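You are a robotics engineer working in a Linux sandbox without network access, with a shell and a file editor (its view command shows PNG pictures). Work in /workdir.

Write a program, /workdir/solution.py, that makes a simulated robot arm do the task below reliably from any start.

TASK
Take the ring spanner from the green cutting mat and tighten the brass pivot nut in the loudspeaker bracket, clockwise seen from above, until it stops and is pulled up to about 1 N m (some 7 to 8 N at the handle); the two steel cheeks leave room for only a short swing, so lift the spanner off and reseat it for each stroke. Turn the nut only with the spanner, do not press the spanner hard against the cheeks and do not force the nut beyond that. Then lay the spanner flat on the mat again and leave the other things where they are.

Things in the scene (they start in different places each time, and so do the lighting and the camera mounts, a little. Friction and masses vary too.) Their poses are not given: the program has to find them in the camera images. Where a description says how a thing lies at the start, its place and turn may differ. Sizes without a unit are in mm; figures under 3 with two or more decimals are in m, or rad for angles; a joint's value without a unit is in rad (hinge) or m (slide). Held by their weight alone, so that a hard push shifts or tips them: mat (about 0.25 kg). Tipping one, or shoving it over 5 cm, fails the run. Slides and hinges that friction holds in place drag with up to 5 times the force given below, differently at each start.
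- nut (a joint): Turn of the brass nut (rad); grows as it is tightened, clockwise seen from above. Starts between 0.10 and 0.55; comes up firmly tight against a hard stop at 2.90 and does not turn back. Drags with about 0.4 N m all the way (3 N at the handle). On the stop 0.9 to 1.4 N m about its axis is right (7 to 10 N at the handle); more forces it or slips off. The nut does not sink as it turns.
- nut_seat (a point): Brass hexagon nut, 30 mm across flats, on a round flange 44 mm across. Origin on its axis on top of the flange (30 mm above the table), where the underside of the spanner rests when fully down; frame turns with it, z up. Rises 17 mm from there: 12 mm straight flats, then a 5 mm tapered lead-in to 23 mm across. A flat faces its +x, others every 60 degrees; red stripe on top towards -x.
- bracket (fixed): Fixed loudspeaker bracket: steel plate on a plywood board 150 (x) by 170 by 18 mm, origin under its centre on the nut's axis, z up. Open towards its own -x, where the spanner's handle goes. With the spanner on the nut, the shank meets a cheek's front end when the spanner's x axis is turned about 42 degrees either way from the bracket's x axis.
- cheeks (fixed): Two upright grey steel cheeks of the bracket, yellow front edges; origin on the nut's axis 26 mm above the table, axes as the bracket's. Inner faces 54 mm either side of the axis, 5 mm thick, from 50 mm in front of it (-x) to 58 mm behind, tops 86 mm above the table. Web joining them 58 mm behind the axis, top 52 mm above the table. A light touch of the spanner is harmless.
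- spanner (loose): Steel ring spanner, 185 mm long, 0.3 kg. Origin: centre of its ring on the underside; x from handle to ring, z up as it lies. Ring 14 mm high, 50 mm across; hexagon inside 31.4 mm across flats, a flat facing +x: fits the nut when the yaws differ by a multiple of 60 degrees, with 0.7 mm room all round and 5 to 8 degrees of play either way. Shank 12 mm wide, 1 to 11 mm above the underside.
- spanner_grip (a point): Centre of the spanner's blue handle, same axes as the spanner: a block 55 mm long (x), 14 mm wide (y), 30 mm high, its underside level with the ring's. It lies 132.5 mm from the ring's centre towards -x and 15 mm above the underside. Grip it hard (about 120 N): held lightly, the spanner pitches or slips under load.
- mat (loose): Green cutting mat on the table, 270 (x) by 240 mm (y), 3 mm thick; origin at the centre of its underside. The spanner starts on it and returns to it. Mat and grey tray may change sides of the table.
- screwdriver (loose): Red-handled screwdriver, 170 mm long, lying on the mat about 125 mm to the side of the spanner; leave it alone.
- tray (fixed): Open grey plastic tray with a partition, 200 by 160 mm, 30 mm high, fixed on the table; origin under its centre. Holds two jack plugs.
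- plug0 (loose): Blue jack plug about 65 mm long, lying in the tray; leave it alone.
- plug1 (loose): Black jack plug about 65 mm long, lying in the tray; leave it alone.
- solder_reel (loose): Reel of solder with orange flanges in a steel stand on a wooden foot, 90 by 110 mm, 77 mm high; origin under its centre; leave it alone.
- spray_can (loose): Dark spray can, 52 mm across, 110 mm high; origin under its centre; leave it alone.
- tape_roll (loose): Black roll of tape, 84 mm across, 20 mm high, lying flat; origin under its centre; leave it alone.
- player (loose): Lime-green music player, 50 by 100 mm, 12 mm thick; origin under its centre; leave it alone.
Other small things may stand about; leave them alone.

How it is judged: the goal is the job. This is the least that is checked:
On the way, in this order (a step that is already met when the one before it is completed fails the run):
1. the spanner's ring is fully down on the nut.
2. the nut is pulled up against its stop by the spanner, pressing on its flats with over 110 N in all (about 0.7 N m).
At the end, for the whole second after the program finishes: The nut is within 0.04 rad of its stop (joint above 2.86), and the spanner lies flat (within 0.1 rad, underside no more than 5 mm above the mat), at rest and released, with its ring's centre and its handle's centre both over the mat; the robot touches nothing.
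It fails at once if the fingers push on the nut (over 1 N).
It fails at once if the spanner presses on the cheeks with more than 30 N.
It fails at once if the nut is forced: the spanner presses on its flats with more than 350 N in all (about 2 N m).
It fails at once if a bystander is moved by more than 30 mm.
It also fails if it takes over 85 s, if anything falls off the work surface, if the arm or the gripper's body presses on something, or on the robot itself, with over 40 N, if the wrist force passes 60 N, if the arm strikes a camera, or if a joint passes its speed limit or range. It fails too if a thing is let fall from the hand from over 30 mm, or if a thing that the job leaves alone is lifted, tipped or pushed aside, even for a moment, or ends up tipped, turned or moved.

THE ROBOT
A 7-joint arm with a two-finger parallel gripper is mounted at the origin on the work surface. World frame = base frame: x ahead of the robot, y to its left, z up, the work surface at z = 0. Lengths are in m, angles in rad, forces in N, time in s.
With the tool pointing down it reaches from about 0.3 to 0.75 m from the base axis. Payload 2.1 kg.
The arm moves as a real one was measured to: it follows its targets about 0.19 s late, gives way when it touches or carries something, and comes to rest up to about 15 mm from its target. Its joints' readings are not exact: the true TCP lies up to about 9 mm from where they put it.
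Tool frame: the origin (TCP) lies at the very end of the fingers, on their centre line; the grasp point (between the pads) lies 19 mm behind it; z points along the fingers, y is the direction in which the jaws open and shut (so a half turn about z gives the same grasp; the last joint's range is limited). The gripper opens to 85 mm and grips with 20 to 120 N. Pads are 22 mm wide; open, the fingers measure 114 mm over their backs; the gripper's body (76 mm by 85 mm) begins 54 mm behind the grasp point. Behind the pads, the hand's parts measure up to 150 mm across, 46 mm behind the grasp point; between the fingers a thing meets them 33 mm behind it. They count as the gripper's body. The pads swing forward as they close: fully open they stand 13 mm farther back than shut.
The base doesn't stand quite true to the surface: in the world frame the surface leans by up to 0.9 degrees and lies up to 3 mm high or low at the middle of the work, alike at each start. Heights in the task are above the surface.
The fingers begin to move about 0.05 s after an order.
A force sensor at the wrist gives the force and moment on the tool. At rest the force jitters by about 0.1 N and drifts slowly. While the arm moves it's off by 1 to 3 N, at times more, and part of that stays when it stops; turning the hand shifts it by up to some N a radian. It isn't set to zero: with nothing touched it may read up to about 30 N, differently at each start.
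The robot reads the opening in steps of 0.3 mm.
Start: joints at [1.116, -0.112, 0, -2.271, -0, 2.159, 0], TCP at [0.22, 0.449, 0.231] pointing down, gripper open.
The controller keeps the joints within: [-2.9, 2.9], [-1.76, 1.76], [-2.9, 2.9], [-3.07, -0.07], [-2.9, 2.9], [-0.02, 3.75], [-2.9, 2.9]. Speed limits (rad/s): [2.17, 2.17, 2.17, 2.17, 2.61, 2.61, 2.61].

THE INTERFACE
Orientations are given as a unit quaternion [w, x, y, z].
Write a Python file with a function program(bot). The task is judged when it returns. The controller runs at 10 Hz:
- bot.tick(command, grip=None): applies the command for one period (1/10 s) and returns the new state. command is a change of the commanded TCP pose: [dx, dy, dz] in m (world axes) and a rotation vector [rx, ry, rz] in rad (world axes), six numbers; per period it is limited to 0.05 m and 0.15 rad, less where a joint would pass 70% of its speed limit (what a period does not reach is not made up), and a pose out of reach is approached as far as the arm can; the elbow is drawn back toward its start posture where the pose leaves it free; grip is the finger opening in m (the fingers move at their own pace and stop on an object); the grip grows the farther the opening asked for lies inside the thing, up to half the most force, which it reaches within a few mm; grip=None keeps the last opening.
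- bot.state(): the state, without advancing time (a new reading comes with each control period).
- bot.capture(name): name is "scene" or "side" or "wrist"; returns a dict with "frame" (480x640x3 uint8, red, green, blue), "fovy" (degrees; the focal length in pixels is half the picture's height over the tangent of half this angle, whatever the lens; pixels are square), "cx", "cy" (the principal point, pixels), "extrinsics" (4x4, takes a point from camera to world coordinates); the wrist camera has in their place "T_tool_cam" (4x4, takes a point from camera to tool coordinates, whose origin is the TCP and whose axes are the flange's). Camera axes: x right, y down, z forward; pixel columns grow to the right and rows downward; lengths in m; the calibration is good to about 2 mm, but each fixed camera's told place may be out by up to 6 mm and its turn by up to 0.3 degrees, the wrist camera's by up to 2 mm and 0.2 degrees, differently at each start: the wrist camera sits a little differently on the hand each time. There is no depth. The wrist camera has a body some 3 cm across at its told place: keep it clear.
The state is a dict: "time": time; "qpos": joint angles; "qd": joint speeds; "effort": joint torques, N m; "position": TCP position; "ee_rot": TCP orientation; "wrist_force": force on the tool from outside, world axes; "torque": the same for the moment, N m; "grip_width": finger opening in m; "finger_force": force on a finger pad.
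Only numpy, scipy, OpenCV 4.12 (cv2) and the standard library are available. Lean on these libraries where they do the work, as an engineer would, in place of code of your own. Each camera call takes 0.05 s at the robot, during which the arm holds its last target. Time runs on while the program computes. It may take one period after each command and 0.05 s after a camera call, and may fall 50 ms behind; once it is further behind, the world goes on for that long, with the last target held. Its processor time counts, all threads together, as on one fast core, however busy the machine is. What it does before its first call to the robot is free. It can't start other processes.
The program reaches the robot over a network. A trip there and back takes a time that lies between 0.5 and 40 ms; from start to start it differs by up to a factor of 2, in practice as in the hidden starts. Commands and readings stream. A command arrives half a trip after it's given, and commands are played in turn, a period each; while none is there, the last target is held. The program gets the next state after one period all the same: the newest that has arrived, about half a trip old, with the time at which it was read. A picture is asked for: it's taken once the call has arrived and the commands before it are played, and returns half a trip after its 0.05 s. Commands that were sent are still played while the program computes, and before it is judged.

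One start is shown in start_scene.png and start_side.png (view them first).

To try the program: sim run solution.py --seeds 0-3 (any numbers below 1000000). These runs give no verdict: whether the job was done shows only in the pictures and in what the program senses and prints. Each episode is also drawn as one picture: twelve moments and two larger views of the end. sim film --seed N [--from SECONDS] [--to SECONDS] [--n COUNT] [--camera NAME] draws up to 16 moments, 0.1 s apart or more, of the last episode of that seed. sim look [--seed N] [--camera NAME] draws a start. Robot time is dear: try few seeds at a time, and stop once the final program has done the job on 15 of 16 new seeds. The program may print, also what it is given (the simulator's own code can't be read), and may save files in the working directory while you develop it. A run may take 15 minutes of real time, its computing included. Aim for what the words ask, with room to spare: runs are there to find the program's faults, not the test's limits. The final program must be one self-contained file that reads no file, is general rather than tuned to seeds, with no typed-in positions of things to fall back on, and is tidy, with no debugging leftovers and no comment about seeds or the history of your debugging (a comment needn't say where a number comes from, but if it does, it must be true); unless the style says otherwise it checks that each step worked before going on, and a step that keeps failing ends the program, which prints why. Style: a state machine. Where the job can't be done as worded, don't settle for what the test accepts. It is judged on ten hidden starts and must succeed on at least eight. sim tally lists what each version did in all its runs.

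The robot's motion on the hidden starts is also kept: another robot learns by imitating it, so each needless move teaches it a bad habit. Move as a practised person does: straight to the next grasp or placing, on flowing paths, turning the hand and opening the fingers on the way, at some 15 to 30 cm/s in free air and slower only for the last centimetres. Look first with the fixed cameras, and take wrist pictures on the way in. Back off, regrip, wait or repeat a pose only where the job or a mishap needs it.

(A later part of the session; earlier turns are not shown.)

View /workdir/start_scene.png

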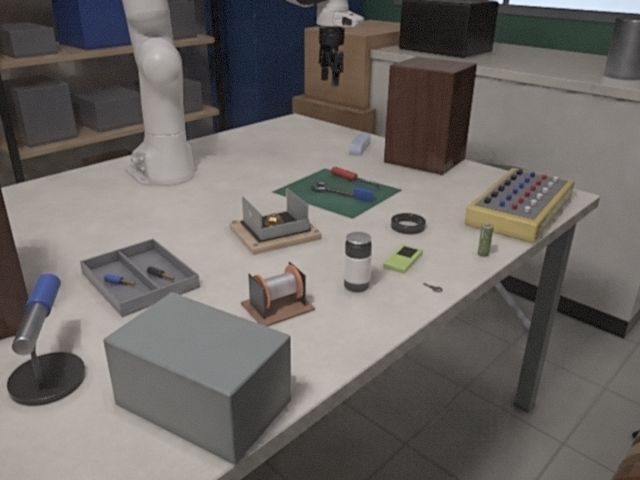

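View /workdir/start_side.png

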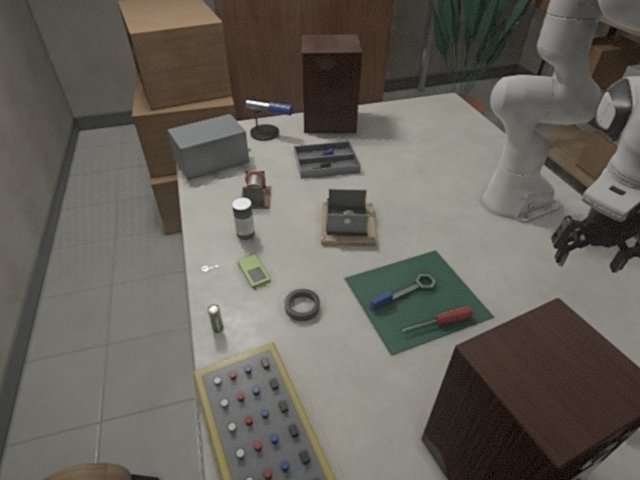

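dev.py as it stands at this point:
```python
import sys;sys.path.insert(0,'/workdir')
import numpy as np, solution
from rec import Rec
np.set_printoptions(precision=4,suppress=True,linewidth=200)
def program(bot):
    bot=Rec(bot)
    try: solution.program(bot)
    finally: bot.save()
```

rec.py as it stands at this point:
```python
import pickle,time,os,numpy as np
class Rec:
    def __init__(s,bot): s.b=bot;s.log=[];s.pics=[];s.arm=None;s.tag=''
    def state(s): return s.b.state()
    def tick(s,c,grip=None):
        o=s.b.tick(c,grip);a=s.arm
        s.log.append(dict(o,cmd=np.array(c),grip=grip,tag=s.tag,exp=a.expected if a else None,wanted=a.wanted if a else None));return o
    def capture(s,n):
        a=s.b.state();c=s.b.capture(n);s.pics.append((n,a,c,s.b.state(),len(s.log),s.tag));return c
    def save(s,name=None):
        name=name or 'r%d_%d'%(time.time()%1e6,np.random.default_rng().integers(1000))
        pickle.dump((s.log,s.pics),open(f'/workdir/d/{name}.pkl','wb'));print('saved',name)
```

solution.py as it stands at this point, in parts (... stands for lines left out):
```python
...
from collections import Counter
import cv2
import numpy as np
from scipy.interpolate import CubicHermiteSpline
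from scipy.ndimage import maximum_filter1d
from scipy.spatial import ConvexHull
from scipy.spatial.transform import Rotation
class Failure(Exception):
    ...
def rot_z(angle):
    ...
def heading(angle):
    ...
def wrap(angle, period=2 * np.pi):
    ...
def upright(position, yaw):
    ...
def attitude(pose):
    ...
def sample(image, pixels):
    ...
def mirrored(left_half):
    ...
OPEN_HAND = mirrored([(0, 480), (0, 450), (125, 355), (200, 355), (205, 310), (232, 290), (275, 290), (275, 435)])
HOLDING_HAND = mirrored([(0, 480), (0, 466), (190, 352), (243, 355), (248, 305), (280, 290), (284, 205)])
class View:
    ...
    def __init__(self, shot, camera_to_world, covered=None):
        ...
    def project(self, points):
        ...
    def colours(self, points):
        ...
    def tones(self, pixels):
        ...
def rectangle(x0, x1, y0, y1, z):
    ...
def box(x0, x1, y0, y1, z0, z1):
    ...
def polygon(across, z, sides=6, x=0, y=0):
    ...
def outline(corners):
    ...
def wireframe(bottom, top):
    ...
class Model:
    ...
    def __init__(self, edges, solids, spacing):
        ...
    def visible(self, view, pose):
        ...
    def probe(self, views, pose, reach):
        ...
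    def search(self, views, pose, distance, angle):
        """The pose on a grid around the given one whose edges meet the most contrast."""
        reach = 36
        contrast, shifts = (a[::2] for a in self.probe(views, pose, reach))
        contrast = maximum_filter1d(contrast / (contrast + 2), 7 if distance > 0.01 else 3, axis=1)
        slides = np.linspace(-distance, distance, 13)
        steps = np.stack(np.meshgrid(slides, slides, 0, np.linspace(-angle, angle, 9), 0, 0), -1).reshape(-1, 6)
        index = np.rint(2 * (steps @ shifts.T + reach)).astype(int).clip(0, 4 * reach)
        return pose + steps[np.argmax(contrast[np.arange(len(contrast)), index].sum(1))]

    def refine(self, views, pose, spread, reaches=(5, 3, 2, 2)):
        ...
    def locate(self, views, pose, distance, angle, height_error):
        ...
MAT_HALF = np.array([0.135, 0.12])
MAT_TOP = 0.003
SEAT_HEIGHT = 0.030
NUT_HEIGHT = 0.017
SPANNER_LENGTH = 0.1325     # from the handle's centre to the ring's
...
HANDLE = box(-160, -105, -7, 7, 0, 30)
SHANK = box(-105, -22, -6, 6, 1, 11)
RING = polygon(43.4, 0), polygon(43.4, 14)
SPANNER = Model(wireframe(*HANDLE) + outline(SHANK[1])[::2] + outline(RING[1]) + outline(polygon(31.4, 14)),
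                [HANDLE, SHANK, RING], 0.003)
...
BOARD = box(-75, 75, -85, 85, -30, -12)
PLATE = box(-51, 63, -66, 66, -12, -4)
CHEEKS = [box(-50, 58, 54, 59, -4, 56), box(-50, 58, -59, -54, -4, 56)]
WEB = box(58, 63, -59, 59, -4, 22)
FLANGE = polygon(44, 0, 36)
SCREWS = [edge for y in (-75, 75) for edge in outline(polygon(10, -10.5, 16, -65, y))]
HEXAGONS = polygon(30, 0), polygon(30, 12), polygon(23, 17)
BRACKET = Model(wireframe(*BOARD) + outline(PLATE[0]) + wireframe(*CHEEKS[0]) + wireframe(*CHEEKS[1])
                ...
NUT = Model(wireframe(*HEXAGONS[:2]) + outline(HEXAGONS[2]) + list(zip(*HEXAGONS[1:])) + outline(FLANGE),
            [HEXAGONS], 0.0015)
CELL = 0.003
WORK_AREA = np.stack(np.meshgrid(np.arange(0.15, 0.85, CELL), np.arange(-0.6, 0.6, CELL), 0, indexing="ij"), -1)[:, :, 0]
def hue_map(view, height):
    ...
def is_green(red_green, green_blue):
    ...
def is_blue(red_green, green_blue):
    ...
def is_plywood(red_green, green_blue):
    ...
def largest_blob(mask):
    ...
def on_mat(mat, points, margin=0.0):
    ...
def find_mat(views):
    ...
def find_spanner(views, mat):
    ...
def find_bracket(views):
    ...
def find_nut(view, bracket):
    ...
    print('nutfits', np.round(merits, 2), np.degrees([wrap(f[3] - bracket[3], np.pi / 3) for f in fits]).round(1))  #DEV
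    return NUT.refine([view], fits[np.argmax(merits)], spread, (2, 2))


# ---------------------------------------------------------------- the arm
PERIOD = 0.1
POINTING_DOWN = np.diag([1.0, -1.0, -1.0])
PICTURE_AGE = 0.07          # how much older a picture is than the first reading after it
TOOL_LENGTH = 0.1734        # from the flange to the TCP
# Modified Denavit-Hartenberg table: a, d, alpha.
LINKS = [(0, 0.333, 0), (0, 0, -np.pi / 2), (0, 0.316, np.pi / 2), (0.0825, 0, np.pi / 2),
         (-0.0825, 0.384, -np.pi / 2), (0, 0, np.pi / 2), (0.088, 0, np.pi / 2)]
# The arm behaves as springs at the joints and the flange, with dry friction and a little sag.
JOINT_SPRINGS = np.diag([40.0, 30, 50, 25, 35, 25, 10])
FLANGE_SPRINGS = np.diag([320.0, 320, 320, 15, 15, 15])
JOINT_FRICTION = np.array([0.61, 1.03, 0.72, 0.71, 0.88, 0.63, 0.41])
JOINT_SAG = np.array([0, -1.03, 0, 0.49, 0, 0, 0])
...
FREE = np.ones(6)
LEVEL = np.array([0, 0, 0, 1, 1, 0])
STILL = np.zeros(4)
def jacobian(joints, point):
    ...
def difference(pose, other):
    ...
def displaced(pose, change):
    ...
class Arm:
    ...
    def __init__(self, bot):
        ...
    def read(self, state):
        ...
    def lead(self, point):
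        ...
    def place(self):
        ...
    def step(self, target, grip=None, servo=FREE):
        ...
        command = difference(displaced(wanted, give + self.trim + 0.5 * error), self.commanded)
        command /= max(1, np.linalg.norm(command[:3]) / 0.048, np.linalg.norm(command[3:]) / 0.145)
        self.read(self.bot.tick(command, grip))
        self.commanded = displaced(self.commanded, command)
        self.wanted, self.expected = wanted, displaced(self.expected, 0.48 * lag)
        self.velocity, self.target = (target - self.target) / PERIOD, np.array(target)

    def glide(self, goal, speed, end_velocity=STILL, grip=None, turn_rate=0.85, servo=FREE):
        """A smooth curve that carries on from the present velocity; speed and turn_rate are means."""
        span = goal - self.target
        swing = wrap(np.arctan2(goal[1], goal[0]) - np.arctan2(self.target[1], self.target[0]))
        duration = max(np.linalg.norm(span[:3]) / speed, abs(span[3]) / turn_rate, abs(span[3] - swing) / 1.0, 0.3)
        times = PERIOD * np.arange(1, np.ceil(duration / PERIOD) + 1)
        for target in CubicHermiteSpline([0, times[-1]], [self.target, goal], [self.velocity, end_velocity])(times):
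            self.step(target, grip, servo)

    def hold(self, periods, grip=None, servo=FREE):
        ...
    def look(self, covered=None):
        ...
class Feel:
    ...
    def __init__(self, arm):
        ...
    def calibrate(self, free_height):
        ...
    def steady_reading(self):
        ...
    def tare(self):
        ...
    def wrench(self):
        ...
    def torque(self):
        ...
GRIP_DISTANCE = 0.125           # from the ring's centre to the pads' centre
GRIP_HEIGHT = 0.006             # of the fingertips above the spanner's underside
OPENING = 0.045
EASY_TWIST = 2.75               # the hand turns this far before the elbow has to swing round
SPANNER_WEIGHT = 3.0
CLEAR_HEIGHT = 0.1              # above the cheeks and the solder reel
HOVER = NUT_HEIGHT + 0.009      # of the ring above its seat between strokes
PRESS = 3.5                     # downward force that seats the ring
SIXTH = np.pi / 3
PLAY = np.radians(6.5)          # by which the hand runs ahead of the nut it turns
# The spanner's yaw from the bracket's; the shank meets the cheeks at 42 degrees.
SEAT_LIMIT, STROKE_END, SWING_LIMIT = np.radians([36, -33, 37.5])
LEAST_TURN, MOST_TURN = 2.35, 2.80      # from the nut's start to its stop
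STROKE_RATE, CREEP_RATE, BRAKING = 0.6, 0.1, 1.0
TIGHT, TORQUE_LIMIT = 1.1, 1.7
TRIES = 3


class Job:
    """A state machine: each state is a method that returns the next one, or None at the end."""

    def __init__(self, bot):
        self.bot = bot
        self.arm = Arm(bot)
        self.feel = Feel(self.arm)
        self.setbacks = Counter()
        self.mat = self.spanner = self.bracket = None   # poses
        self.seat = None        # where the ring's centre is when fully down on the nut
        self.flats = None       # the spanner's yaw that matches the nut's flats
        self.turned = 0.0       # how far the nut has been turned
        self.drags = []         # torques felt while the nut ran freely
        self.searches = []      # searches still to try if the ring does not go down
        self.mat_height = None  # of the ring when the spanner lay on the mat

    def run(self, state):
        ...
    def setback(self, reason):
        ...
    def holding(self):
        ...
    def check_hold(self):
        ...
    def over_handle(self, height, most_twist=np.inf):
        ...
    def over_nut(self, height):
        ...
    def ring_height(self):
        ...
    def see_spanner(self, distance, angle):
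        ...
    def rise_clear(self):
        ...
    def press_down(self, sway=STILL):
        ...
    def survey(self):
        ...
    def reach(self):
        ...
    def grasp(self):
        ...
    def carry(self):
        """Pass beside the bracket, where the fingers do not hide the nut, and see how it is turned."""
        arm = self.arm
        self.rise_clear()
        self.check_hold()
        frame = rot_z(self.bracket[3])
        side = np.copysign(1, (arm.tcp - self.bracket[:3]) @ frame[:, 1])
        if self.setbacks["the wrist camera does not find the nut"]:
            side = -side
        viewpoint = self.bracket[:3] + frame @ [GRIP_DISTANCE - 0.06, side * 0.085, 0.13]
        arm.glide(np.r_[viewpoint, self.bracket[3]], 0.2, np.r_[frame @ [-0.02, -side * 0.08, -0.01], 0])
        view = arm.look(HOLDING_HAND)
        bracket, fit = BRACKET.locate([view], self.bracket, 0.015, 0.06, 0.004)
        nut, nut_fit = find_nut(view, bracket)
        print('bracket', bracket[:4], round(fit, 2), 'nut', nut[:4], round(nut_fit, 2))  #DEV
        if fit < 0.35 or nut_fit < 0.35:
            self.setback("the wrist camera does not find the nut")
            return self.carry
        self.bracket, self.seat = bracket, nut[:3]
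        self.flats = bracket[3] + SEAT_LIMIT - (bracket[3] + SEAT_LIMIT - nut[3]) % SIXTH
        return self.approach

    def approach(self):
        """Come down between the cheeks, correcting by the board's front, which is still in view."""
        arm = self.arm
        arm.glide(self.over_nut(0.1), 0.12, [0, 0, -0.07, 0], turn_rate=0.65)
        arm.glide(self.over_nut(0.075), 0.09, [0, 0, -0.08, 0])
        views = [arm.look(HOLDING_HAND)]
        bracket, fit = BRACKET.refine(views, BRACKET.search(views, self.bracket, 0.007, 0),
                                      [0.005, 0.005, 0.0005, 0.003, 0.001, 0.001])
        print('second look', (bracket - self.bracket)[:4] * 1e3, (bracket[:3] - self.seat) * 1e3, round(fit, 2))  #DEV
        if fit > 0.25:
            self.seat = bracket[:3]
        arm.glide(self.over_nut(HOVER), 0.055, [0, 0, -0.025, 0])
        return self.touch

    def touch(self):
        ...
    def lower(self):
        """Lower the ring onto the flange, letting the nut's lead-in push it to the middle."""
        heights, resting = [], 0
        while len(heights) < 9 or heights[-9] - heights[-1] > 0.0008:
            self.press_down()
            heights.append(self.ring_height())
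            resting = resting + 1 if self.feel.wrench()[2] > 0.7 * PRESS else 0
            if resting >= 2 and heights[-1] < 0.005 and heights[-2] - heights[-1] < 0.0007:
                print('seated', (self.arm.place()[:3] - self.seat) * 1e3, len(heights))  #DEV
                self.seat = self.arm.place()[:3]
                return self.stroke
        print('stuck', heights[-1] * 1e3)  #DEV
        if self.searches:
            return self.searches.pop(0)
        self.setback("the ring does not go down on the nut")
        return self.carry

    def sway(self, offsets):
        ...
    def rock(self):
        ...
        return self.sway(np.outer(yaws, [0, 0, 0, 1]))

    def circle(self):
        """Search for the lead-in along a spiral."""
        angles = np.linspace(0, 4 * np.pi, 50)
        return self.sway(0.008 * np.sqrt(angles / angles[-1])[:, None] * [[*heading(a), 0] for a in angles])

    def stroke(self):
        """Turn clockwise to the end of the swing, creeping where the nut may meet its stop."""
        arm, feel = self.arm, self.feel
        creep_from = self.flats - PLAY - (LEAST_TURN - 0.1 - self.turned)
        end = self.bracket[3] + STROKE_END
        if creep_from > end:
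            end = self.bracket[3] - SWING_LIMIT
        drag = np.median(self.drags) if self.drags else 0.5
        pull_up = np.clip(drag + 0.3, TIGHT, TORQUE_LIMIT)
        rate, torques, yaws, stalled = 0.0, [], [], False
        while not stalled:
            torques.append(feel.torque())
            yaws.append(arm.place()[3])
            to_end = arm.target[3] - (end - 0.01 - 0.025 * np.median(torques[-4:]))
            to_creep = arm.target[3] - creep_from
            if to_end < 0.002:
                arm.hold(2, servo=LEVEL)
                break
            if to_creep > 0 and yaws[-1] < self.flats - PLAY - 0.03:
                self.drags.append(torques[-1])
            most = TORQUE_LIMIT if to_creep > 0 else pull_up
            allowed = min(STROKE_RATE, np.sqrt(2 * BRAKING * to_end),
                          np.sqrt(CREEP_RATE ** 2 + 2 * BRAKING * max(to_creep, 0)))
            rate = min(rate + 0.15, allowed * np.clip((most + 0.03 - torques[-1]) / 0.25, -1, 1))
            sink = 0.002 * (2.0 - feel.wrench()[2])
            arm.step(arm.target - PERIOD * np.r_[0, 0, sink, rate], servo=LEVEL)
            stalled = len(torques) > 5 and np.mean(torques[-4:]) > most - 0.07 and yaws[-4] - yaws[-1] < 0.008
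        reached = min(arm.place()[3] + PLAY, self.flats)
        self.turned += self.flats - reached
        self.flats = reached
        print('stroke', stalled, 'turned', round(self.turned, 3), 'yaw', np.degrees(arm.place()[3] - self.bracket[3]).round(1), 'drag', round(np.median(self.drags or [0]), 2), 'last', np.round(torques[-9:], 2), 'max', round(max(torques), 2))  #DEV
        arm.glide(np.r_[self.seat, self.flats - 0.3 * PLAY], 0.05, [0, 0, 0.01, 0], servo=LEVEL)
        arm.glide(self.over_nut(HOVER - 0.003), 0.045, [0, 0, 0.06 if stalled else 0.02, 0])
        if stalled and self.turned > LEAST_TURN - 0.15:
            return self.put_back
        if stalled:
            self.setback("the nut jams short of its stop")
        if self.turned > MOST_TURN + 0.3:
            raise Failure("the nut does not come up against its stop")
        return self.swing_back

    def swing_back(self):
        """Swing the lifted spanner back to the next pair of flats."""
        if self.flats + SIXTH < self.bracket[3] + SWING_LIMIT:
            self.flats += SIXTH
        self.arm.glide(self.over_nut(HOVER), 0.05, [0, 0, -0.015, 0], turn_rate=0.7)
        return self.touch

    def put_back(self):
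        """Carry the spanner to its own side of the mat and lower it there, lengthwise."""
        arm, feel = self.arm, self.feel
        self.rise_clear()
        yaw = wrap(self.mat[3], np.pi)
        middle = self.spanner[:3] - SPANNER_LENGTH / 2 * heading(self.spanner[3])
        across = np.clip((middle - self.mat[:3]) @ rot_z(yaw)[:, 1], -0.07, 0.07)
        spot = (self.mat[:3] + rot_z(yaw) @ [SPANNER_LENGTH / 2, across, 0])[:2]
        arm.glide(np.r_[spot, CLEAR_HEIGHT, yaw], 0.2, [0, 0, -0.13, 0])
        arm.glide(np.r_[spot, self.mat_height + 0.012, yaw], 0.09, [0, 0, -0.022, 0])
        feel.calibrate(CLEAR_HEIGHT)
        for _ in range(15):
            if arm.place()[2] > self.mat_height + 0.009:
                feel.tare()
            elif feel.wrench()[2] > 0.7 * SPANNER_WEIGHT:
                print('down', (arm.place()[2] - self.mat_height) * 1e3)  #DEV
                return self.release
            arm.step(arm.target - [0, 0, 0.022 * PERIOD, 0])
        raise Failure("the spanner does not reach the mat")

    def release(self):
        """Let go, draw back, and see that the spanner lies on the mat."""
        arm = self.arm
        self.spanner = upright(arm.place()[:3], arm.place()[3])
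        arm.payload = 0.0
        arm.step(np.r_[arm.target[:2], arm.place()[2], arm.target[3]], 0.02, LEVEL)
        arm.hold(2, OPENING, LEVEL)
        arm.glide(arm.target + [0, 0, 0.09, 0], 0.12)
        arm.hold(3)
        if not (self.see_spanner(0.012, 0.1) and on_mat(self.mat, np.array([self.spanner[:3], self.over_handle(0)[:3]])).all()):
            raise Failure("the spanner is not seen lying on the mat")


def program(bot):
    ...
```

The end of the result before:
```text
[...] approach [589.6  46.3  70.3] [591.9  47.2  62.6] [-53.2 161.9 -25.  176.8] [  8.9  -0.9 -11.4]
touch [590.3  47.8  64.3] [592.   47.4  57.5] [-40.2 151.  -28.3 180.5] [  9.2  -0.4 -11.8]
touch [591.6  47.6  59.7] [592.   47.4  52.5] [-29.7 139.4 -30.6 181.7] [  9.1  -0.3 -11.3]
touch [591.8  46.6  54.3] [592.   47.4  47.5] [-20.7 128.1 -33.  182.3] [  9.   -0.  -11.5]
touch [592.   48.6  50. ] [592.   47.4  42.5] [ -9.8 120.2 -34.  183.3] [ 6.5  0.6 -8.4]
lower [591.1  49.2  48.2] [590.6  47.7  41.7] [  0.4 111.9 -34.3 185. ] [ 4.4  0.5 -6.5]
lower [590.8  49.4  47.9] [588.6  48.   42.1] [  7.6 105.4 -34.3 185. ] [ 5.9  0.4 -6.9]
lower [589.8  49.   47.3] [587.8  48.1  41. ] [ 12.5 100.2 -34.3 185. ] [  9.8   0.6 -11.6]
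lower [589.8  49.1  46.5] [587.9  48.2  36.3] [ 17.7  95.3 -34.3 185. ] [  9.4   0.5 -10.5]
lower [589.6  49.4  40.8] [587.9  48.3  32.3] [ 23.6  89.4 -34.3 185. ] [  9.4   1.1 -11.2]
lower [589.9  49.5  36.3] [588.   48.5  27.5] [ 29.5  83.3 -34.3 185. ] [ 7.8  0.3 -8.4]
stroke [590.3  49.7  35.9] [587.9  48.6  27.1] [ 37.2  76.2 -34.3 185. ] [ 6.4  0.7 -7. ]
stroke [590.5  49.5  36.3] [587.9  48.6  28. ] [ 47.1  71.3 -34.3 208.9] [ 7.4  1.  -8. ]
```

```bash
cd /workdir; python3 - <<'E'
s=open('solution.py').read()
def rep(a,b):
    global s
    assert a in s,a
    s=s.replace(a,b)
rep("PICTURE_AGE = 0.07 ","PICTURE_AGE = 0.055")
rep("""        contrast = maximum_filter1d(contrast / (contrast + 2), 7 if distance > 0.01 else 3, axis=1)
        slides = np.linspace(-distance, distance, 13)
        steps = np.stack(np.meshgrid(slides, slides, 0, np.linspace(-angle, angle, 9), 0, 0), -1).reshape(-1, 6)
""","""        slides, pitch = np.linspace(-distance, distance, 13, retstep=True)
        blur = 1 + 2 * round(0.7 * pitch * np.median(np.linalg.norm(shifts[:, :2], axis=1)))
        contrast = maximum_filter1d(contrast / (contrast + 2), blur, axis=1)
        turns = np.linspace(-angle, angle, 9 if angle else 1)
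        steps = np.stack(np.meshgrid(slides, slides, 0, turns, 0, 0), -1).reshape(-1, 6)
""")
rep("BRACKET.search(views, self.bracket, 0.007, 0)","BRACKET.search(views, self.bracket, 0.01, 0)")
rep("turn_rate=0.85","turn_rate=0.92")
rep("""STROKE_RATE, CREEP_RATE, BRAKING = 0.6, 0.1, 1.0
TIGHT, TORQUE_LIMIT = 1.1, 1.7
""","""FLATS_AT_STOP = np.radians(-13.5)       # the nut's yaw from the bracket's on its stop, as measured
STROKE_RATE, CREEP_RATE, BRAKING = 0.6, 0.06, 0.8
TIGHT, FIRM, TORQUE_LIMIT = 1.1, 1.35, 1.9
""")
rep("""        self.turned = 0.0       # how far the nut has been turned
""","""        self.to_go = None       # how far the nut is reckoned to be from its stop
""")
rep("""        self.flats = bracket[3] + SEAT_LIMIT - (bracket[3] + SEAT_LIMIT - nut[3]) % SIXTH
""","""        self.flats = bracket[3] + SEAT_LIMIT - (bracket[3] + SEAT_LIMIT - nut[3]) % SIXTH
        if self.to_go is None:
            self.to_go = (LEAST_TURN + MOST_TURN) / 2
""")
i=s.index("    def stroke(self):");j=s.index("    def swing_back")
s=s[:i]+'''    def stroke(self):
        """Turn clockwise to the end of the swing, or creep onto the stop and pull the nut up."""
        arm, feel = self.arm, self.feel
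        self.to_go += wrap(self.flats - self.bracket[3] - FLATS_AT_STOP - self.to_go, SIXTH)
        stop = self.flats - PLAY - self.to_go
        end = self.bracket[3] + STROKE_END
        rate, torques, yaws, stalled = 0.0, [], [], False
        while not stalled:
            torques.append(feel.torque())
            yaws.append(arm.place()[3])
            to_end = arm.target[3] - (end - 0.01 - 0.025 * np.median(torques[-4:]))
            to_creep = arm.target[3] - (stop + 0.07)
            if to_end < 0.002:
                arm.hold(2, servo=LEVEL)
                break
            if to_creep > 0:
                most = TORQUE_LIMIT
                if yaws[-1] < self.flats - PLAY - 0.03:
                    self.drags.append(torques[-1])
            else:
                # A stall short of the reckoned stop may be a rough spot: push a little harder there.
                drag = np.median(self.drags[-8:] or [0])
                most = max(drag + 0.3, FIRM) if yaws[-1] > stop + 0.03 else max(drag + 0.18, TIGHT)
                most = min(most, TORQUE_LIMIT)
            allowed = min(STROKE_RATE, np.sqrt(2 * BRAKING * to_end),
                          np.sqrt(CREEP_RATE ** 2 + 2 * BRAKING * max(to_creep, 0)))
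            rate = min(rate + 0.15, allowed * np.clip((most + 0.02 - torques[-1]) / 0.15, -1, 1))
            sink = 0.002 * (2.0 - feel.wrench()[2])
            arm.step(arm.target - PERIOD * np.r_[0, 0, sink, rate], servo=LEVEL)
            stalled = len(torques) > 5 and np.mean(torques[-4:]) > most - 0.06 and yaws[-4] - yaws[-1] < 0.006
        reached = min(arm.place()[3] + PLAY, self.flats)
        self.to_go -= self.flats - reached
        self.flats = reached
        print('stroke', stalled, 'to_go', round(self.to_go, 3), 'yaw', np.degrees(arm.place()[3] - self.bracket[3]).round(1), 'drag', round(np.median(self.drags[-8:] or [0]), 2), 'last', np.round(torques[-12:], 2) if stalled else '', 'max', round(max(torques), 2))  #DEV
        arm.glide(np.r_[self.seat, self.flats - 0.3 * PLAY], 0.05, [0, 0, 0.01, 0], servo=LEVEL)
        arm.glide(self.over_nut(HOVER - 0.003), 0.045, [0, 0, 0.06 if stalled else 0.02, 0])
        if stalled and self.to_go < 0.1:
            return self.put_back
        if stalled:
            self.setback("the nut jams short of its stop")
        if self.to_go < -SIXTH:
            raise Failure("the nut does not come up against its stop")
        return self.swing_back

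'''+s[j:]
rep("arm.glide(arm.target + [0, 0, 0.09, 0], 0.12)","arm.glide(arm.target + [0, 0, 0.09, 0], 0.09)")
open('solution.py','w').write(s)
E
cat > q7.py <<'E'
import pickle,sys,re,numpy as np
for f in re.findall(r'saved (\S+)',open(sys.argv[1]).read()):
    log,_=pickle.load(open(f'd/{f}.pkl','rb'));q=np.array([s['qpos'] for s in log]);print(f,'q7',np.abs(q[:,6]).max().round(3),'q3',np.abs(q[:,2]).max().round(2),'q4',q[:,3].min().round(2),q[:,3].max().round(2))
E
sim run dev.py --seeds 5-10 > o1.txt; grep -v drawn o1.txt; python3 q7.py o1.txt
```

```text
seed 5: ran (41.48 s, 0.29 s of it while the program computed)
  peaks (forces smoothed over 0.04 s; joint_speed as a share of its limit): {'wrist_N': 5.31, 'joint_speed': 0.5}
  printed:
    bracket [np.float64(0.76), np.float64(0.1), np.float64(0.15)] [ 0.5391  0.0598  0.0308 -0.1567 -0.0002 -0.003 ]
    survey [ 0.5069 -0.3638  0.003  -0.1107] [ 0.4179 -0.3558  0.0024 -3.6145] twist -2.95
    spanner [ 0.418  -0.3652  0.0014 -3.6024] 0.88
    spanner [ 0.4182 -0.3633  0.0024 -3.6026] 0.81
    held [124.8621   0.0027   7.5948] [124.3461  -0.1879   7.5955] 0.55
    nutfits [0.64 0.64 0.68 0.68 0.67 0.62] [  6.7  12.9  26.   26.9 -29.   -6.1]
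    bracket [ 0.5436  0.0569  0.0317 -0.1369] 0.68 nut [0.5435 0.0564 0.0317 0.3217] 0.53
    second look [ 1.5754  1.8603 -0.0043  0.0086] [ 1.6569  2.378  -0.0246] 0.66
    seated [0.1397 2.8766 0.0623] 9
    stroke False to_go 1.877 yaw -32.5 drag 0.73 last  max 1.04
    seated [-0.313  -0.1043 -0.1441] 7
    stroke False to_go 0.827 yaw -32.6 drag 0.68 last  max 1.01
    seated [-0.1444  0.3886  0.0658] 8
    stroke True to_go 0.005 yaw -19.7 drag 0.78 last [0.67 0.67 0.69 0.67 0.65 0.77 0.93 1.06 1.07 1.16 1.16 1.15] max 1.16
    down 2.022399427332841
    spanner [ 0.5687 -0.4053  0.0051 -0.1117] 0.9
    saved r234877_665
seed 6: ran (38.18 s, 0.28 s of it while the program computed)
  peaks (forces smoothed over 0.04 s; joint_speed as a share of its limit): {'wrist_N': 4.6, 'joint_speed': 0.47}
  printed:
    bracket [np.float64(0.73), np.float64(0.1), np.float64(0.14)] [ 0.6755  0.019   0.0327 -0.0963  0.0009 -0.0037]
    survey [ 0.4594 -0.3148  0.003   0.1275] [ 0.4386 -0.4088  0.0014 -2.1465] twist -1.61
    spanner [ 0.4386 -0.4163  0.0065 -2.1737] 0.86
    spanner [ 0.4392 -0.4147  0.0074 -2.1688] 0.85
    held [124.9483   0.0874   8.4546] [123.6716  -0.0047   8.4723] 0.63
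    nutfits [0.74 0.79 0.81 0.81 0.79 0.7 ] [  6.5  18.8  22.9  24.1  29.9 -12.1]
    bracket [ 0.6809  0.0109  0.0357 -0.0699] 0.67 nut [0.6812 0.0105 0.0357 0.3383] 0.78
    second look [ 1.5439  2.5376 -0.0071  0.0319] [ 1.2301  2.9093 -0.0191] 0.62
    seated [-0.4773  0.8564 -0.132 ] 9
    stroke False to_go 1.871 yaw -32.8 drag 1.04 last  max 1.11
    seated [-0.422   0.4804 -0.0566] 8
    stroke False to_go 0.827 yaw -32.6 drag 0.95 last  max 1.09
    seated [-0.1665  0.2387 -0.0829] 9
    stroke True to_go 0.003 yaw -19.8 drag 1.02 last [1.03 1.02 1.   1.02 0.99 1.05 1.02 1.18 1.24 1.31 1.27 1.3 ] max 1.31
    down -1.5255026229964355
    spanner [ 0.5311 -0.3536  0.007   0.1234] 0.92
    saved r234864_675
seed 7: ran (36.17 s, 0.28 s of it while the program computed)
  peaks (forces smoothed over 0.04 s; joint_speed as a share of its limit): {'wrist_N': 4.88, 'joint_speed': 0.56}
  printed:
    bracket [np.float64(0.65), np.float64(0.13), np.float64(0.16)] [ 0.6366 -0.0454  0.0342 -0.1918  0.0005 -0.001 ]
    survey [ 0.4816  0.2733  0.003  -0.0867] [0.4439 0.2837 0.0046 2.2879] twist 1.94
    spanner [0.4486 0.2771 0.0049 2.3109] 0.94
    spanner [0.4467 0.2783 0.0048 2.3141] 0.84
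    held [124.9965  -0.0441   8.4387] [126.7341   0.9712   8.4002] 0.6
    nutfits [0.66 0.7  0.7  0.67 0.63 0.65] [ -0.4  17.8  18.1  26.4 -16.2  -4.2]
    bracket [ 0.6462 -0.0567  0.0352 -0.1864] 0.57 nut [ 0.646  -0.0556  0.0352  0.1371] 0.53
    second look [-3.0296  2.6711  0.0281  0.2904] [-2.8312  1.5591  0.0126] 0.72
    seated [-0.1277  2.882   0.2084] 8
    stroke False to_go 1.876 yaw -32.5 drag 1.06 last  max 1.13
    seated [-0.4521  0.0479 -0.4866] 8
    stroke False to_go 0.823 yaw -32.8 drag 0.99 last  max 1.14
    seated [-0.0502  0.0873  0.093 ] 9
    stroke True to_go 0.019 yaw -18.9 drag 1.01 last [0.97 1.   1.   0.96 1.01 0.99 0.99 1.14 1.22 1.33 1.33 1.29] max 1.33
    down 4.301344596113033
    spanner [ 0.5463  0.2249  0.0099 -0.0861] 0.89
    saved r234860_40
seed 8: ran (40.77 s, 0.28 s of it while the program computed)
  peaks (forces smoothed over 0.04 s; joint_speed as a share of its limit): {'wrist_N': 4.75, 'joint_speed': 0.51}
  printed:
    bracket [np.float64(0.39), np.float64(0.08), np.float64(0.1)] [ 0.5529  0.0149  0.0294  0.21    0.0008 -0.0013]
    survey [ 0.3928 -0.3057  0.003  -0.0907] [ 0.2977 -0.2999  0.0027 -3.3458] twist -2.69
    spanner [ 0.2994 -0.3049  0.0022 -3.358 ] 0.89
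    spanner [ 0.2999 -0.3031  0.0024 -3.3528] 0.89
    held [125.9973  -0.0199   7.6291] [125.9706   1.1972   7.6423] 0.58
    nutfits [0.65 0.71 0.72 0.72 0.67 0.62] [  7.1  20.5  23.7  24.1 -26.2  -9.4]
    bracket [0.5468 0.0137 0.0321 0.2175] 0.71 nut [0.5474 0.0134 0.0322 0.6288] 0.74
    second look [ 1.2933  2.6213 -0.0106 -0.1246] [ 0.7153  2.906  -0.036 ] 0.7
    seated [1.0294 2.527  0.7479] 9
    stroke False to_go 1.865 yaw -33.1 drag 1.08 last  max 1.15
    seated [-0.2559  0.1316 -0.2137] 8
    stroke False to_go 0.817 yaw -33.2 drag 0.98 last  max 1.11
    seated [-0.0436  0.2391  0.0299] 8
    stroke True to_go 0.008 yaw -19.6 drag 1.02 last [0.96 0.97 1.04 0.99 1.04 1.02 1.06 1.03 1.2  1.27 1.33 1.38] max 1.38
    down 2.1621036201232533
    spanner [ 0.4582 -0.3282  0.0048 -0.0858] 0.91
    saved r234879_577
seed 9: ran (40.46 s, 0.24 s of it while the program computed)
  peaks (forces smoothed over 0.04 s; joint_speed as a share of its limit): {'wrist_N': 4.84, 'joint_speed': 0.49}
  printed:
    bracket [np.float64(0.51), np.float64(0.15), np.float64(0.09)] [ 0.7078  0.0135  0.0306  0.1871  0.0008 -0.0008]
    survey [ 0.5129 -0.2262  0.003  -0.1707] [ 0.4773 -0.3122  0.0043 -3.0979] twist -2.63
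    spanner [ 0.4642 -0.3187  0.0039 -3.0692] 0.91
    spanner [ 0.4642 -0.3172  0.0034 -3.0637] 0.84
    held [125.6443   0.0014   7.1395] [125.6586  -0.5621   7.1053] 0.64
    nutfits [0.61 0.6  0.62 0.64 0.63 0.57] [ 1.4 10.2 21.9 27.9 29.  -8.3]
    bracket [ 0.7123 -0.0003  0.0325  0.2096] 0.78 nut [ 0.7127 -0.0009  0.0325  0.685 ] 0.47
    second look [ 0.3237  0.5128 -0.0053 -0.1899] [-0.1022  1.1569 -0.0233] 0.68
    seated [1.1157 2.879  1.0554] 8
    stroke False to_go 1.872 yaw -32.7 drag 1.13 last  max 1.2
    seated [-0.3123  0.1581 -0.4781] 8
    stroke False to_go 0.824 yaw -32.8 drag 1.08 last  max 1.15
    seated [-0.086   0.1837 -0.0519] 8
    stroke True to_go 0.005 yaw -19.7 drag 1.05 last [1.08 1.09 1.08 1.01 1.07 1.09 1.09 1.19 1.25 1.37 1.36 1.4 ] max 1.4
    down 1.182808558739668
    spanner [ 0.5657 -0.308   0.0063 -0.1621] 0.9
    saved r234971_103
seed 10: ran (37.8 s, 0.3 s of it while the program computed)
  peaks (forces smoothed over 0.04 s; joint_speed as a share of its limit): {'wrist_N': 6.53, 'joint_speed': 0.57}
  printed:
    bracket [np.float64(0.54), np.float64(0.09), np.float64(0.08)] [ 0.6225 -0.0095  0.0308 -0.2619  0.0009  0.0001]
    survey [ 0.4778  0.2806  0.003  -0.0666] [0.4053 0.2665 0.0034 2.8693] twist 2.45
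    spanner [0.4112 0.2587 0.0018 2.8816] 0.89
    spanner [0.4102 0.2592 0.0022 2.8833] 0.93
    held [125.4961   0.116    8.1871] [126.9813   1.8327   8.1318] 0.57
    nutfits [0.63 0.7  0.7  0.7  0.64 0.61] [  3.1  20.3  22.3  23.  -25.3 -11.2]
    bracket [ 0.6311 -0.0228  0.036  -0.2377] 0.64 nut [ 0.6313 -0.0226  0.036   0.1518] 0.67
    second look [-2.249   2.5724  0.0004 -0.0379] [-2.5125  2.4001 -0.0216] 0.71
    seated [ 2.2445  2.2487 -2.8183] 10
    stroke False to_go 1.88 yaw -32.3 drag 0.83 last  max 1.01
    seated [-0.2161  0.48   -0.0544] 9
    stroke False to_go 0.825 yaw -32.7 drag 0.77 last  max 1.1
    seated [-0.0721  0.2675 -0.0507] 9
    stroke True to_go 0.004 yaw -19.8 drag 0.88 last [0.78 0.78 0.75 0.73 0.8  0.77 0.98 1.01 1.08 1.12 1.26 1.26] max 1.26
    down 4.847050427506452
    spanner [ 0.5427  0.238   0.0083 -0.0611] 0.86
    saved r234967_702
6 run
r234877_665 q7 2.813 q3 0.4 q4 -2.69 -1.68
r234864_675 q7 1.586 q3 0.36 q4 -2.69 -1.94
r234860_40 q7 2.056 q3 0.34 q4 -2.47 -2.0
r234879_577 q7 2.67 q3 0.37 q4 -2.78 -2.21
r234971_103 q7 2.556 q3 0.3 q4 -2.58 -1.67
r234967_702 q7 2.541 q3 0.28 q4 -2.46 -2.0
```

```bash
cd /workdir; python3 - <<'E'
s=open('solution.py').read()
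def rep(a,b):
    global s
    assert a in s,a
    s=s.replace(a,b)
rep("""            self.seat = bracket[:3]
""","""            self.seat = bracket[:3] + DESCENT_DRIFT
""")
rep("""PRESS = 3.5 ""","""DESCENT_DRIFT = [0, 0.002, 0]   # mean measured offset of the seated ring from the nut as seen from above
PRESS = 3.5 """)
rep("heights[-1] < 0.005","heights[-1] < 0.006")
rep("""        arm.glide(np.r_[spot, self.mat_height + 0.012, yaw], 0.09, [0, 0, -0.022, 0])
        feel.calibrate(CLEAR_HEIGHT)
        for _ in range(15):
            if arm.place()[2] > self.mat_height + 0.009:
""","""        arm.glide(np.r_[spot, self.mat_height + 0.015, yaw], 0.09, [0, 0, -0.022, 0])
        feel.calibrate(CLEAR_HEIGHT)
        for _ in range(17):
            if arm.place()[2] > self.mat_height + 0.013:
""")
rep("""        self.to_go -= self.flats - reached
""","""        driving = np.median(torques[-5:]) > 0.2
        # If the ring slipped off at some unknown point, half the swing is the best guess.
        self.to_go -= (self.flats - reached) * (1 if driving else 0.5)
""")
rep("""        if stalled and self.to_go < 0.1:
""","""        if not driving:
            self.setback("the ring does not drive the nut")
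            return self.carry
        if stalled and self.to_go < 0.1:
""")
open('solution.py','w').write(s)
E
cat > surv.py <<'E'
import sys;sys.path.insert(0,'/workdir')
import numpy as np, solution
from rec import Rec
np.set_printoptions(precision=3,suppress=True,linewidth=200)
def program(bot):
    bot=Rec(bot)
    try: solution.Job(bot).survey()
    finally: bot.save()
E
sim run surv.py --seeds 100-129 > o2.txt; grep -v -e drawn -e peaks -e printed o2.txt | sed 's/np.float64//g' | tr -s ' ' | paste - - - - | cut -c1-8,48-260
cat > vs.py <<'E'
import re,sys,pickle,io,contextlib
from solution import *
out=[]
for f in re.findall(r'saved (\S+)',open(sys.argv[1]).read()):
    _,p=pickle.load(open(f'd/{f}.pkl','rb'));V=[View(c[2],np.array(c[2]['extrinsics'])) for c in p[:2]]
    with contextlib.redirect_stdout(io.StringIO()): m=find_mat(V);s=find_spanner(V,m);b=find_bracket(V)
    im=p[0][2]['frame'][:,:,::-1].copy()
    def poly(p,pts):cv2.polylines(im,[(V[0].project(pts@rot_z(p[3]).T+p[:3])*4).round().astype('i4')],True,(0,0,255),1,cv2.LINE_AA,2)
    poly(m,rectangle(-135,135,-120,120,0));poly(b,BOARD[1]);poly(s,HANDLE[1]);poly(s,RING[1]);out.append(im[120:400,200:530])
cv2.imwrite('d/z.png',np.vstack([np.hstack(out[i:i+6]) for i in range(0,30,6)]))
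E
python3 vs.py o2.txt
```

View /workdir/d/z.png

```text
seed 100rogram computed)	 bracket [(0.76), (0.11), (0.14)] [ 0.546 -0.036 0.034 -0.33 0. -0.001]	 survey [ 0.521 -0.292 0.003 -0.087] [ 0.482 -0.356 0.004 -2.743] twist -2.27	 saved r235051_790
seed 101rogram computed)	 bracket [(0.55), (0.17), (0.11)] [ 0.687 0.024 0.033 0.065 0.001 -0.002]	 survey [ 0.417 -0.289 0.003 0.079] [ 0.459 -0.327 0.002 -0.128] twist 0.62	 saved r235051_342
seed 102rogram computed)	 bracket [(0.53), (0.15), (0.15)] [ 0.568 -0.087 0.035 -0.134 -0. -0.001]	 survey [ 0.59 0.271 0.003 -0.052] [0.51 0.375 0.003 1.255] twist 0.76	 saved r235051_60
seed 103rogram computed)	 bracket [(0.57), (0.18), (0.23)] [ 0.466 -0.109 0.025 0.257 0.001 -0.001]	 survey [0.62 0.193 0.003 0.096] [ 0.57 0.106 0.001 -2.169] twist -2.48	 saved r235052_219
seed 104rogram computed)	 bracket [(0.45), (0.09), (0.09)] [ 0.697 0.131 0.031 -0.255 -0. 0. ]	 survey [ 0.461 -0.255 0.003 0.029] [ 0.492 -0.234 0.001 0.462] twist 1.11	 saved r235063_935
seed 105rogram computed)	 bracket [(0.6), (0.14), (0.14)] [ 0.642 -0.016 0.035 -0.003 -0.001 -0.001]	 survey [0.584 0.31 0.003 0.093] [ 0.509 0.23 0.005 -2.713] twist -3.14	 saved r235061_905
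seed 106rogram computed)	 bracket [(0.65), (0.13), (0.09)] [ 0.524 0.075 0.032 0.253 -0. -0.001]	 survey [ 0.499 -0.248 0.003 -0.112] [ 0.427 -0.237 0.003 2.45 ] twist 3.0	 saved r235062_429
seed 107ogram computed)	 bracket [(0.7), (0.18), (0.13)] [ 0.573 -0.02 0.028 0.163 0. -0.002]	 survey [ 0.474 -0.313 0.003 -0.115] [ 0.423 -0.36 0. -2.894] twist -2.35	 saved r235063_620
seed 108rogram computed)	 bracket [(0.62), (0.11), (0.12)] [ 0.509 -0.016 0.031 -0.118 -0. -0.002]	 survey [0.572 0.363 0.003 0. ] [ 0.646 0.282 0.003 -0.503] twist -1.07	 saved r235071_460
seed 109rogram computed)	 bracket [(0.7), (0.06), (0.16)] [ 0.474 0.103 0.032 -0.124 0. -0.002]	 survey [ 0.387 -0.275 0.003 0. ] [ 0.295 -0.319 0.001 -3.291] twist -2.61	 saved r235072_673
seed 110rogram computed)	 bracket [(0.45), (0.14), (0.09)] [0.649 0.016 0.032 0.005 0.001 0.001]	 survey [ 0.52 -0.216 0.003 -0.093] [ 0.479 -0.279 0.002 -2.612] twist -2.26	 saved r235072_830
seed 111rogram computed)	 bracket [(0.49), (0.15), (0.1)] [ 0.616 0.01 0.032 0.119 -0.001 -0.002]	 survey [ 0.523 -0.251 0.003 0.111] [ 0.427 -0.278 0.001 -3.125] twist -2.66	 saved r235073_234
seed 112rogram computed)	 bracket [(0.55), (0.07), (0.1)] [ 0.612 0.077 0.032 -0.332 0. 0.001]	 survey [0.462 0.362 0.003 0.134] [0.551 0.392 0.002 0.64 ] twist 0.03	 saved r235080_944
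seed 113rogram computed)	 bracket [(0.51), (0.17), (0.11)] [ 0.6 -0.026 0.032 0.071 -0.001 -0.002]	 survey [0.496 0.336 0.003 0.052] [ 0.479 0.257 0.004 -2.361] twist -2.91	 saved r235080_323
seed 114rogram computed)	 bracket [(0.59), (0.11), (0.14)] [ 0.658 -0.106 0.034 0.16 -0.001 -0.001]	 survey [ 0.396 0.31 0.003 -0.194] [ 0.417 0.226 0.006 -0.617] twist -1.37	 saved r235082_539
seed 115ogram computed)	 bracket [(0.52), (0.16), (0.06)] [ 0.581 0.004 0.029 0.23 -0. -0.002]	 survey [ 0.549 -0.269 0.003 -0.127] [ 0.493 -0.265 0. -3.471] twist -3.01	 saved r235083_880
seed 116rogram computed)	 bracket [(0.74), (0.1), (0.12)] [ 0.522 -0.086 0.03 0.322 0. -0.003]	 survey [ 0.514 0.254 0.003 -0.134] [0.557 0.254 0.001 0.342] twist -0.11	 saved r235089_382
seed 117rogram computed)	 bracket [(0.55), (0.19), (0.16)] [ 0.641 -0.056 0.032 -0.106 -0. -0.002]	 survey [ 0.451 -0.381 0.003 -0.073] [ 0.549 -0.361 0. 0.182] twist 0.91	 saved r235090_118
seed 118ogram computed)	 bracket [(0.7), (0.15), (0.12)] [ 0.574 -0.034 0.028 -0.209 0.001 -0.003]	 survey [0.484 0.288 0.003 0.115] [ 0.432 0.244 -0. 2.921] twist 2.55	 saved r235093_225
seed 119ogram computed)	 bracket [(0.57), (0.11), (0.17)] [ 0.551 0.038 0.028 -0.259 0.002 -0.003]	 survey [ 0.467 -0.283 0.003 0.153] [ 0.412 -0.343 0.004 -3.141] twist -2.57	 saved r235091_288
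seed 120ogram computed)	 bracket [(0.58), (0.16), (0.11)] [ 0.655 0.007 0.03 0.1 -0.001 -0.003]	 survey [ 0.463 -0.365 0.003 0. ] [ 0.336 -0.394 0.003 1.837] twist 2.79	 saved r235100_725
seed 121rogram computed)	 bracket [(0.54), (0.16), (0.07)] [ 0.583 0.042 0.032 0.053 0. -0.001]	 survey [ 0.477 -0.246 0.003 0.071] [ 0.399 -0.267 0.001 -3.558] twist -3.0	 saved r235101_794
seed 122ogram computed)	 bracket [(0.56), (0.15), (0.08)] [ 0.609 -0.005 0.033 -0.212 -0.001 0.001]	 survey [0.439 0.342 0.003 0.057] [0.353 0.287 0.001 2.854] twist 2.36	 saved r235103_65
seed 123ogram computed)	 bracket [(0.53), (0.16), (0.06)] [ 0.671 -0.038 0.035 -0.224 -0. -0.001]	 survey [ 0.48 0.349 0.003 -0.103] [0.431 0.34 0.004 2.814] twist 2.31	 saved r235104_194
seed 124ogram computed)	 bracket [(0.72), (0.13), (0.18)] [ 0.52 -0.068 0.032 0.172 0.001 -0.001]	 survey [ 0.574 0.209 0.003 -0.111] [0.473 0.139 0.003 2.79 ] twist 2.63	 saved r235110_141
seed 125rogram computed)	 bracket [(0.62), (0.17), (0.07)] [ 0.544 -0.019 0.028 -0.24 0. -0.003]	 survey [ 0.551 -0.288 0.003 0.095] [ 0.591 -0.371 0.002 -0.431] twist 0.16	 saved r235111_427
seed 126rogram computed)	 bracket [(0.7), (0.1), (0.14)] [ 0.519 -0.024 0.035 0.334 0.001 -0.002]	 survey [ 0.534 -0.333 0.003 -0.161] [ 0.561 -0.421 0.005 -0.885] twist -0.29	 saved r235113_294
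seed 127rogram computed)	 bracket [(0.89), (0.12), (0.15)] [ 0.526 -0.007 0.035 0.293 -0. -0.003]	 survey [ 0.405 -0.341 0.003 -0.139] [ 0.439 -0.388 0.004 -0.008] twist 0.88	 saved r235113_709
seed 128rogram computed)	 bracket [(0.67), (0.2), (0.16)] [ 0.662 0.043 0.032 -0.07 0.003 -0.003]	 survey [ 0.544 0.353 0.003 -0.055] [0.593 0.353 0.003 0.464] twist -0.09	 saved r235120_774
seed 129rogram computed)	 bracket [(0.67), (0.19), (0.1)] [ 0.537 -0.106 0.03 0.278 0.001 -0.002]	 survey [0.476 0.221 0.003 0.209] [0.453 0.243 0.004 2.639] twist 2.32	 saved r235120_190
30 run
```

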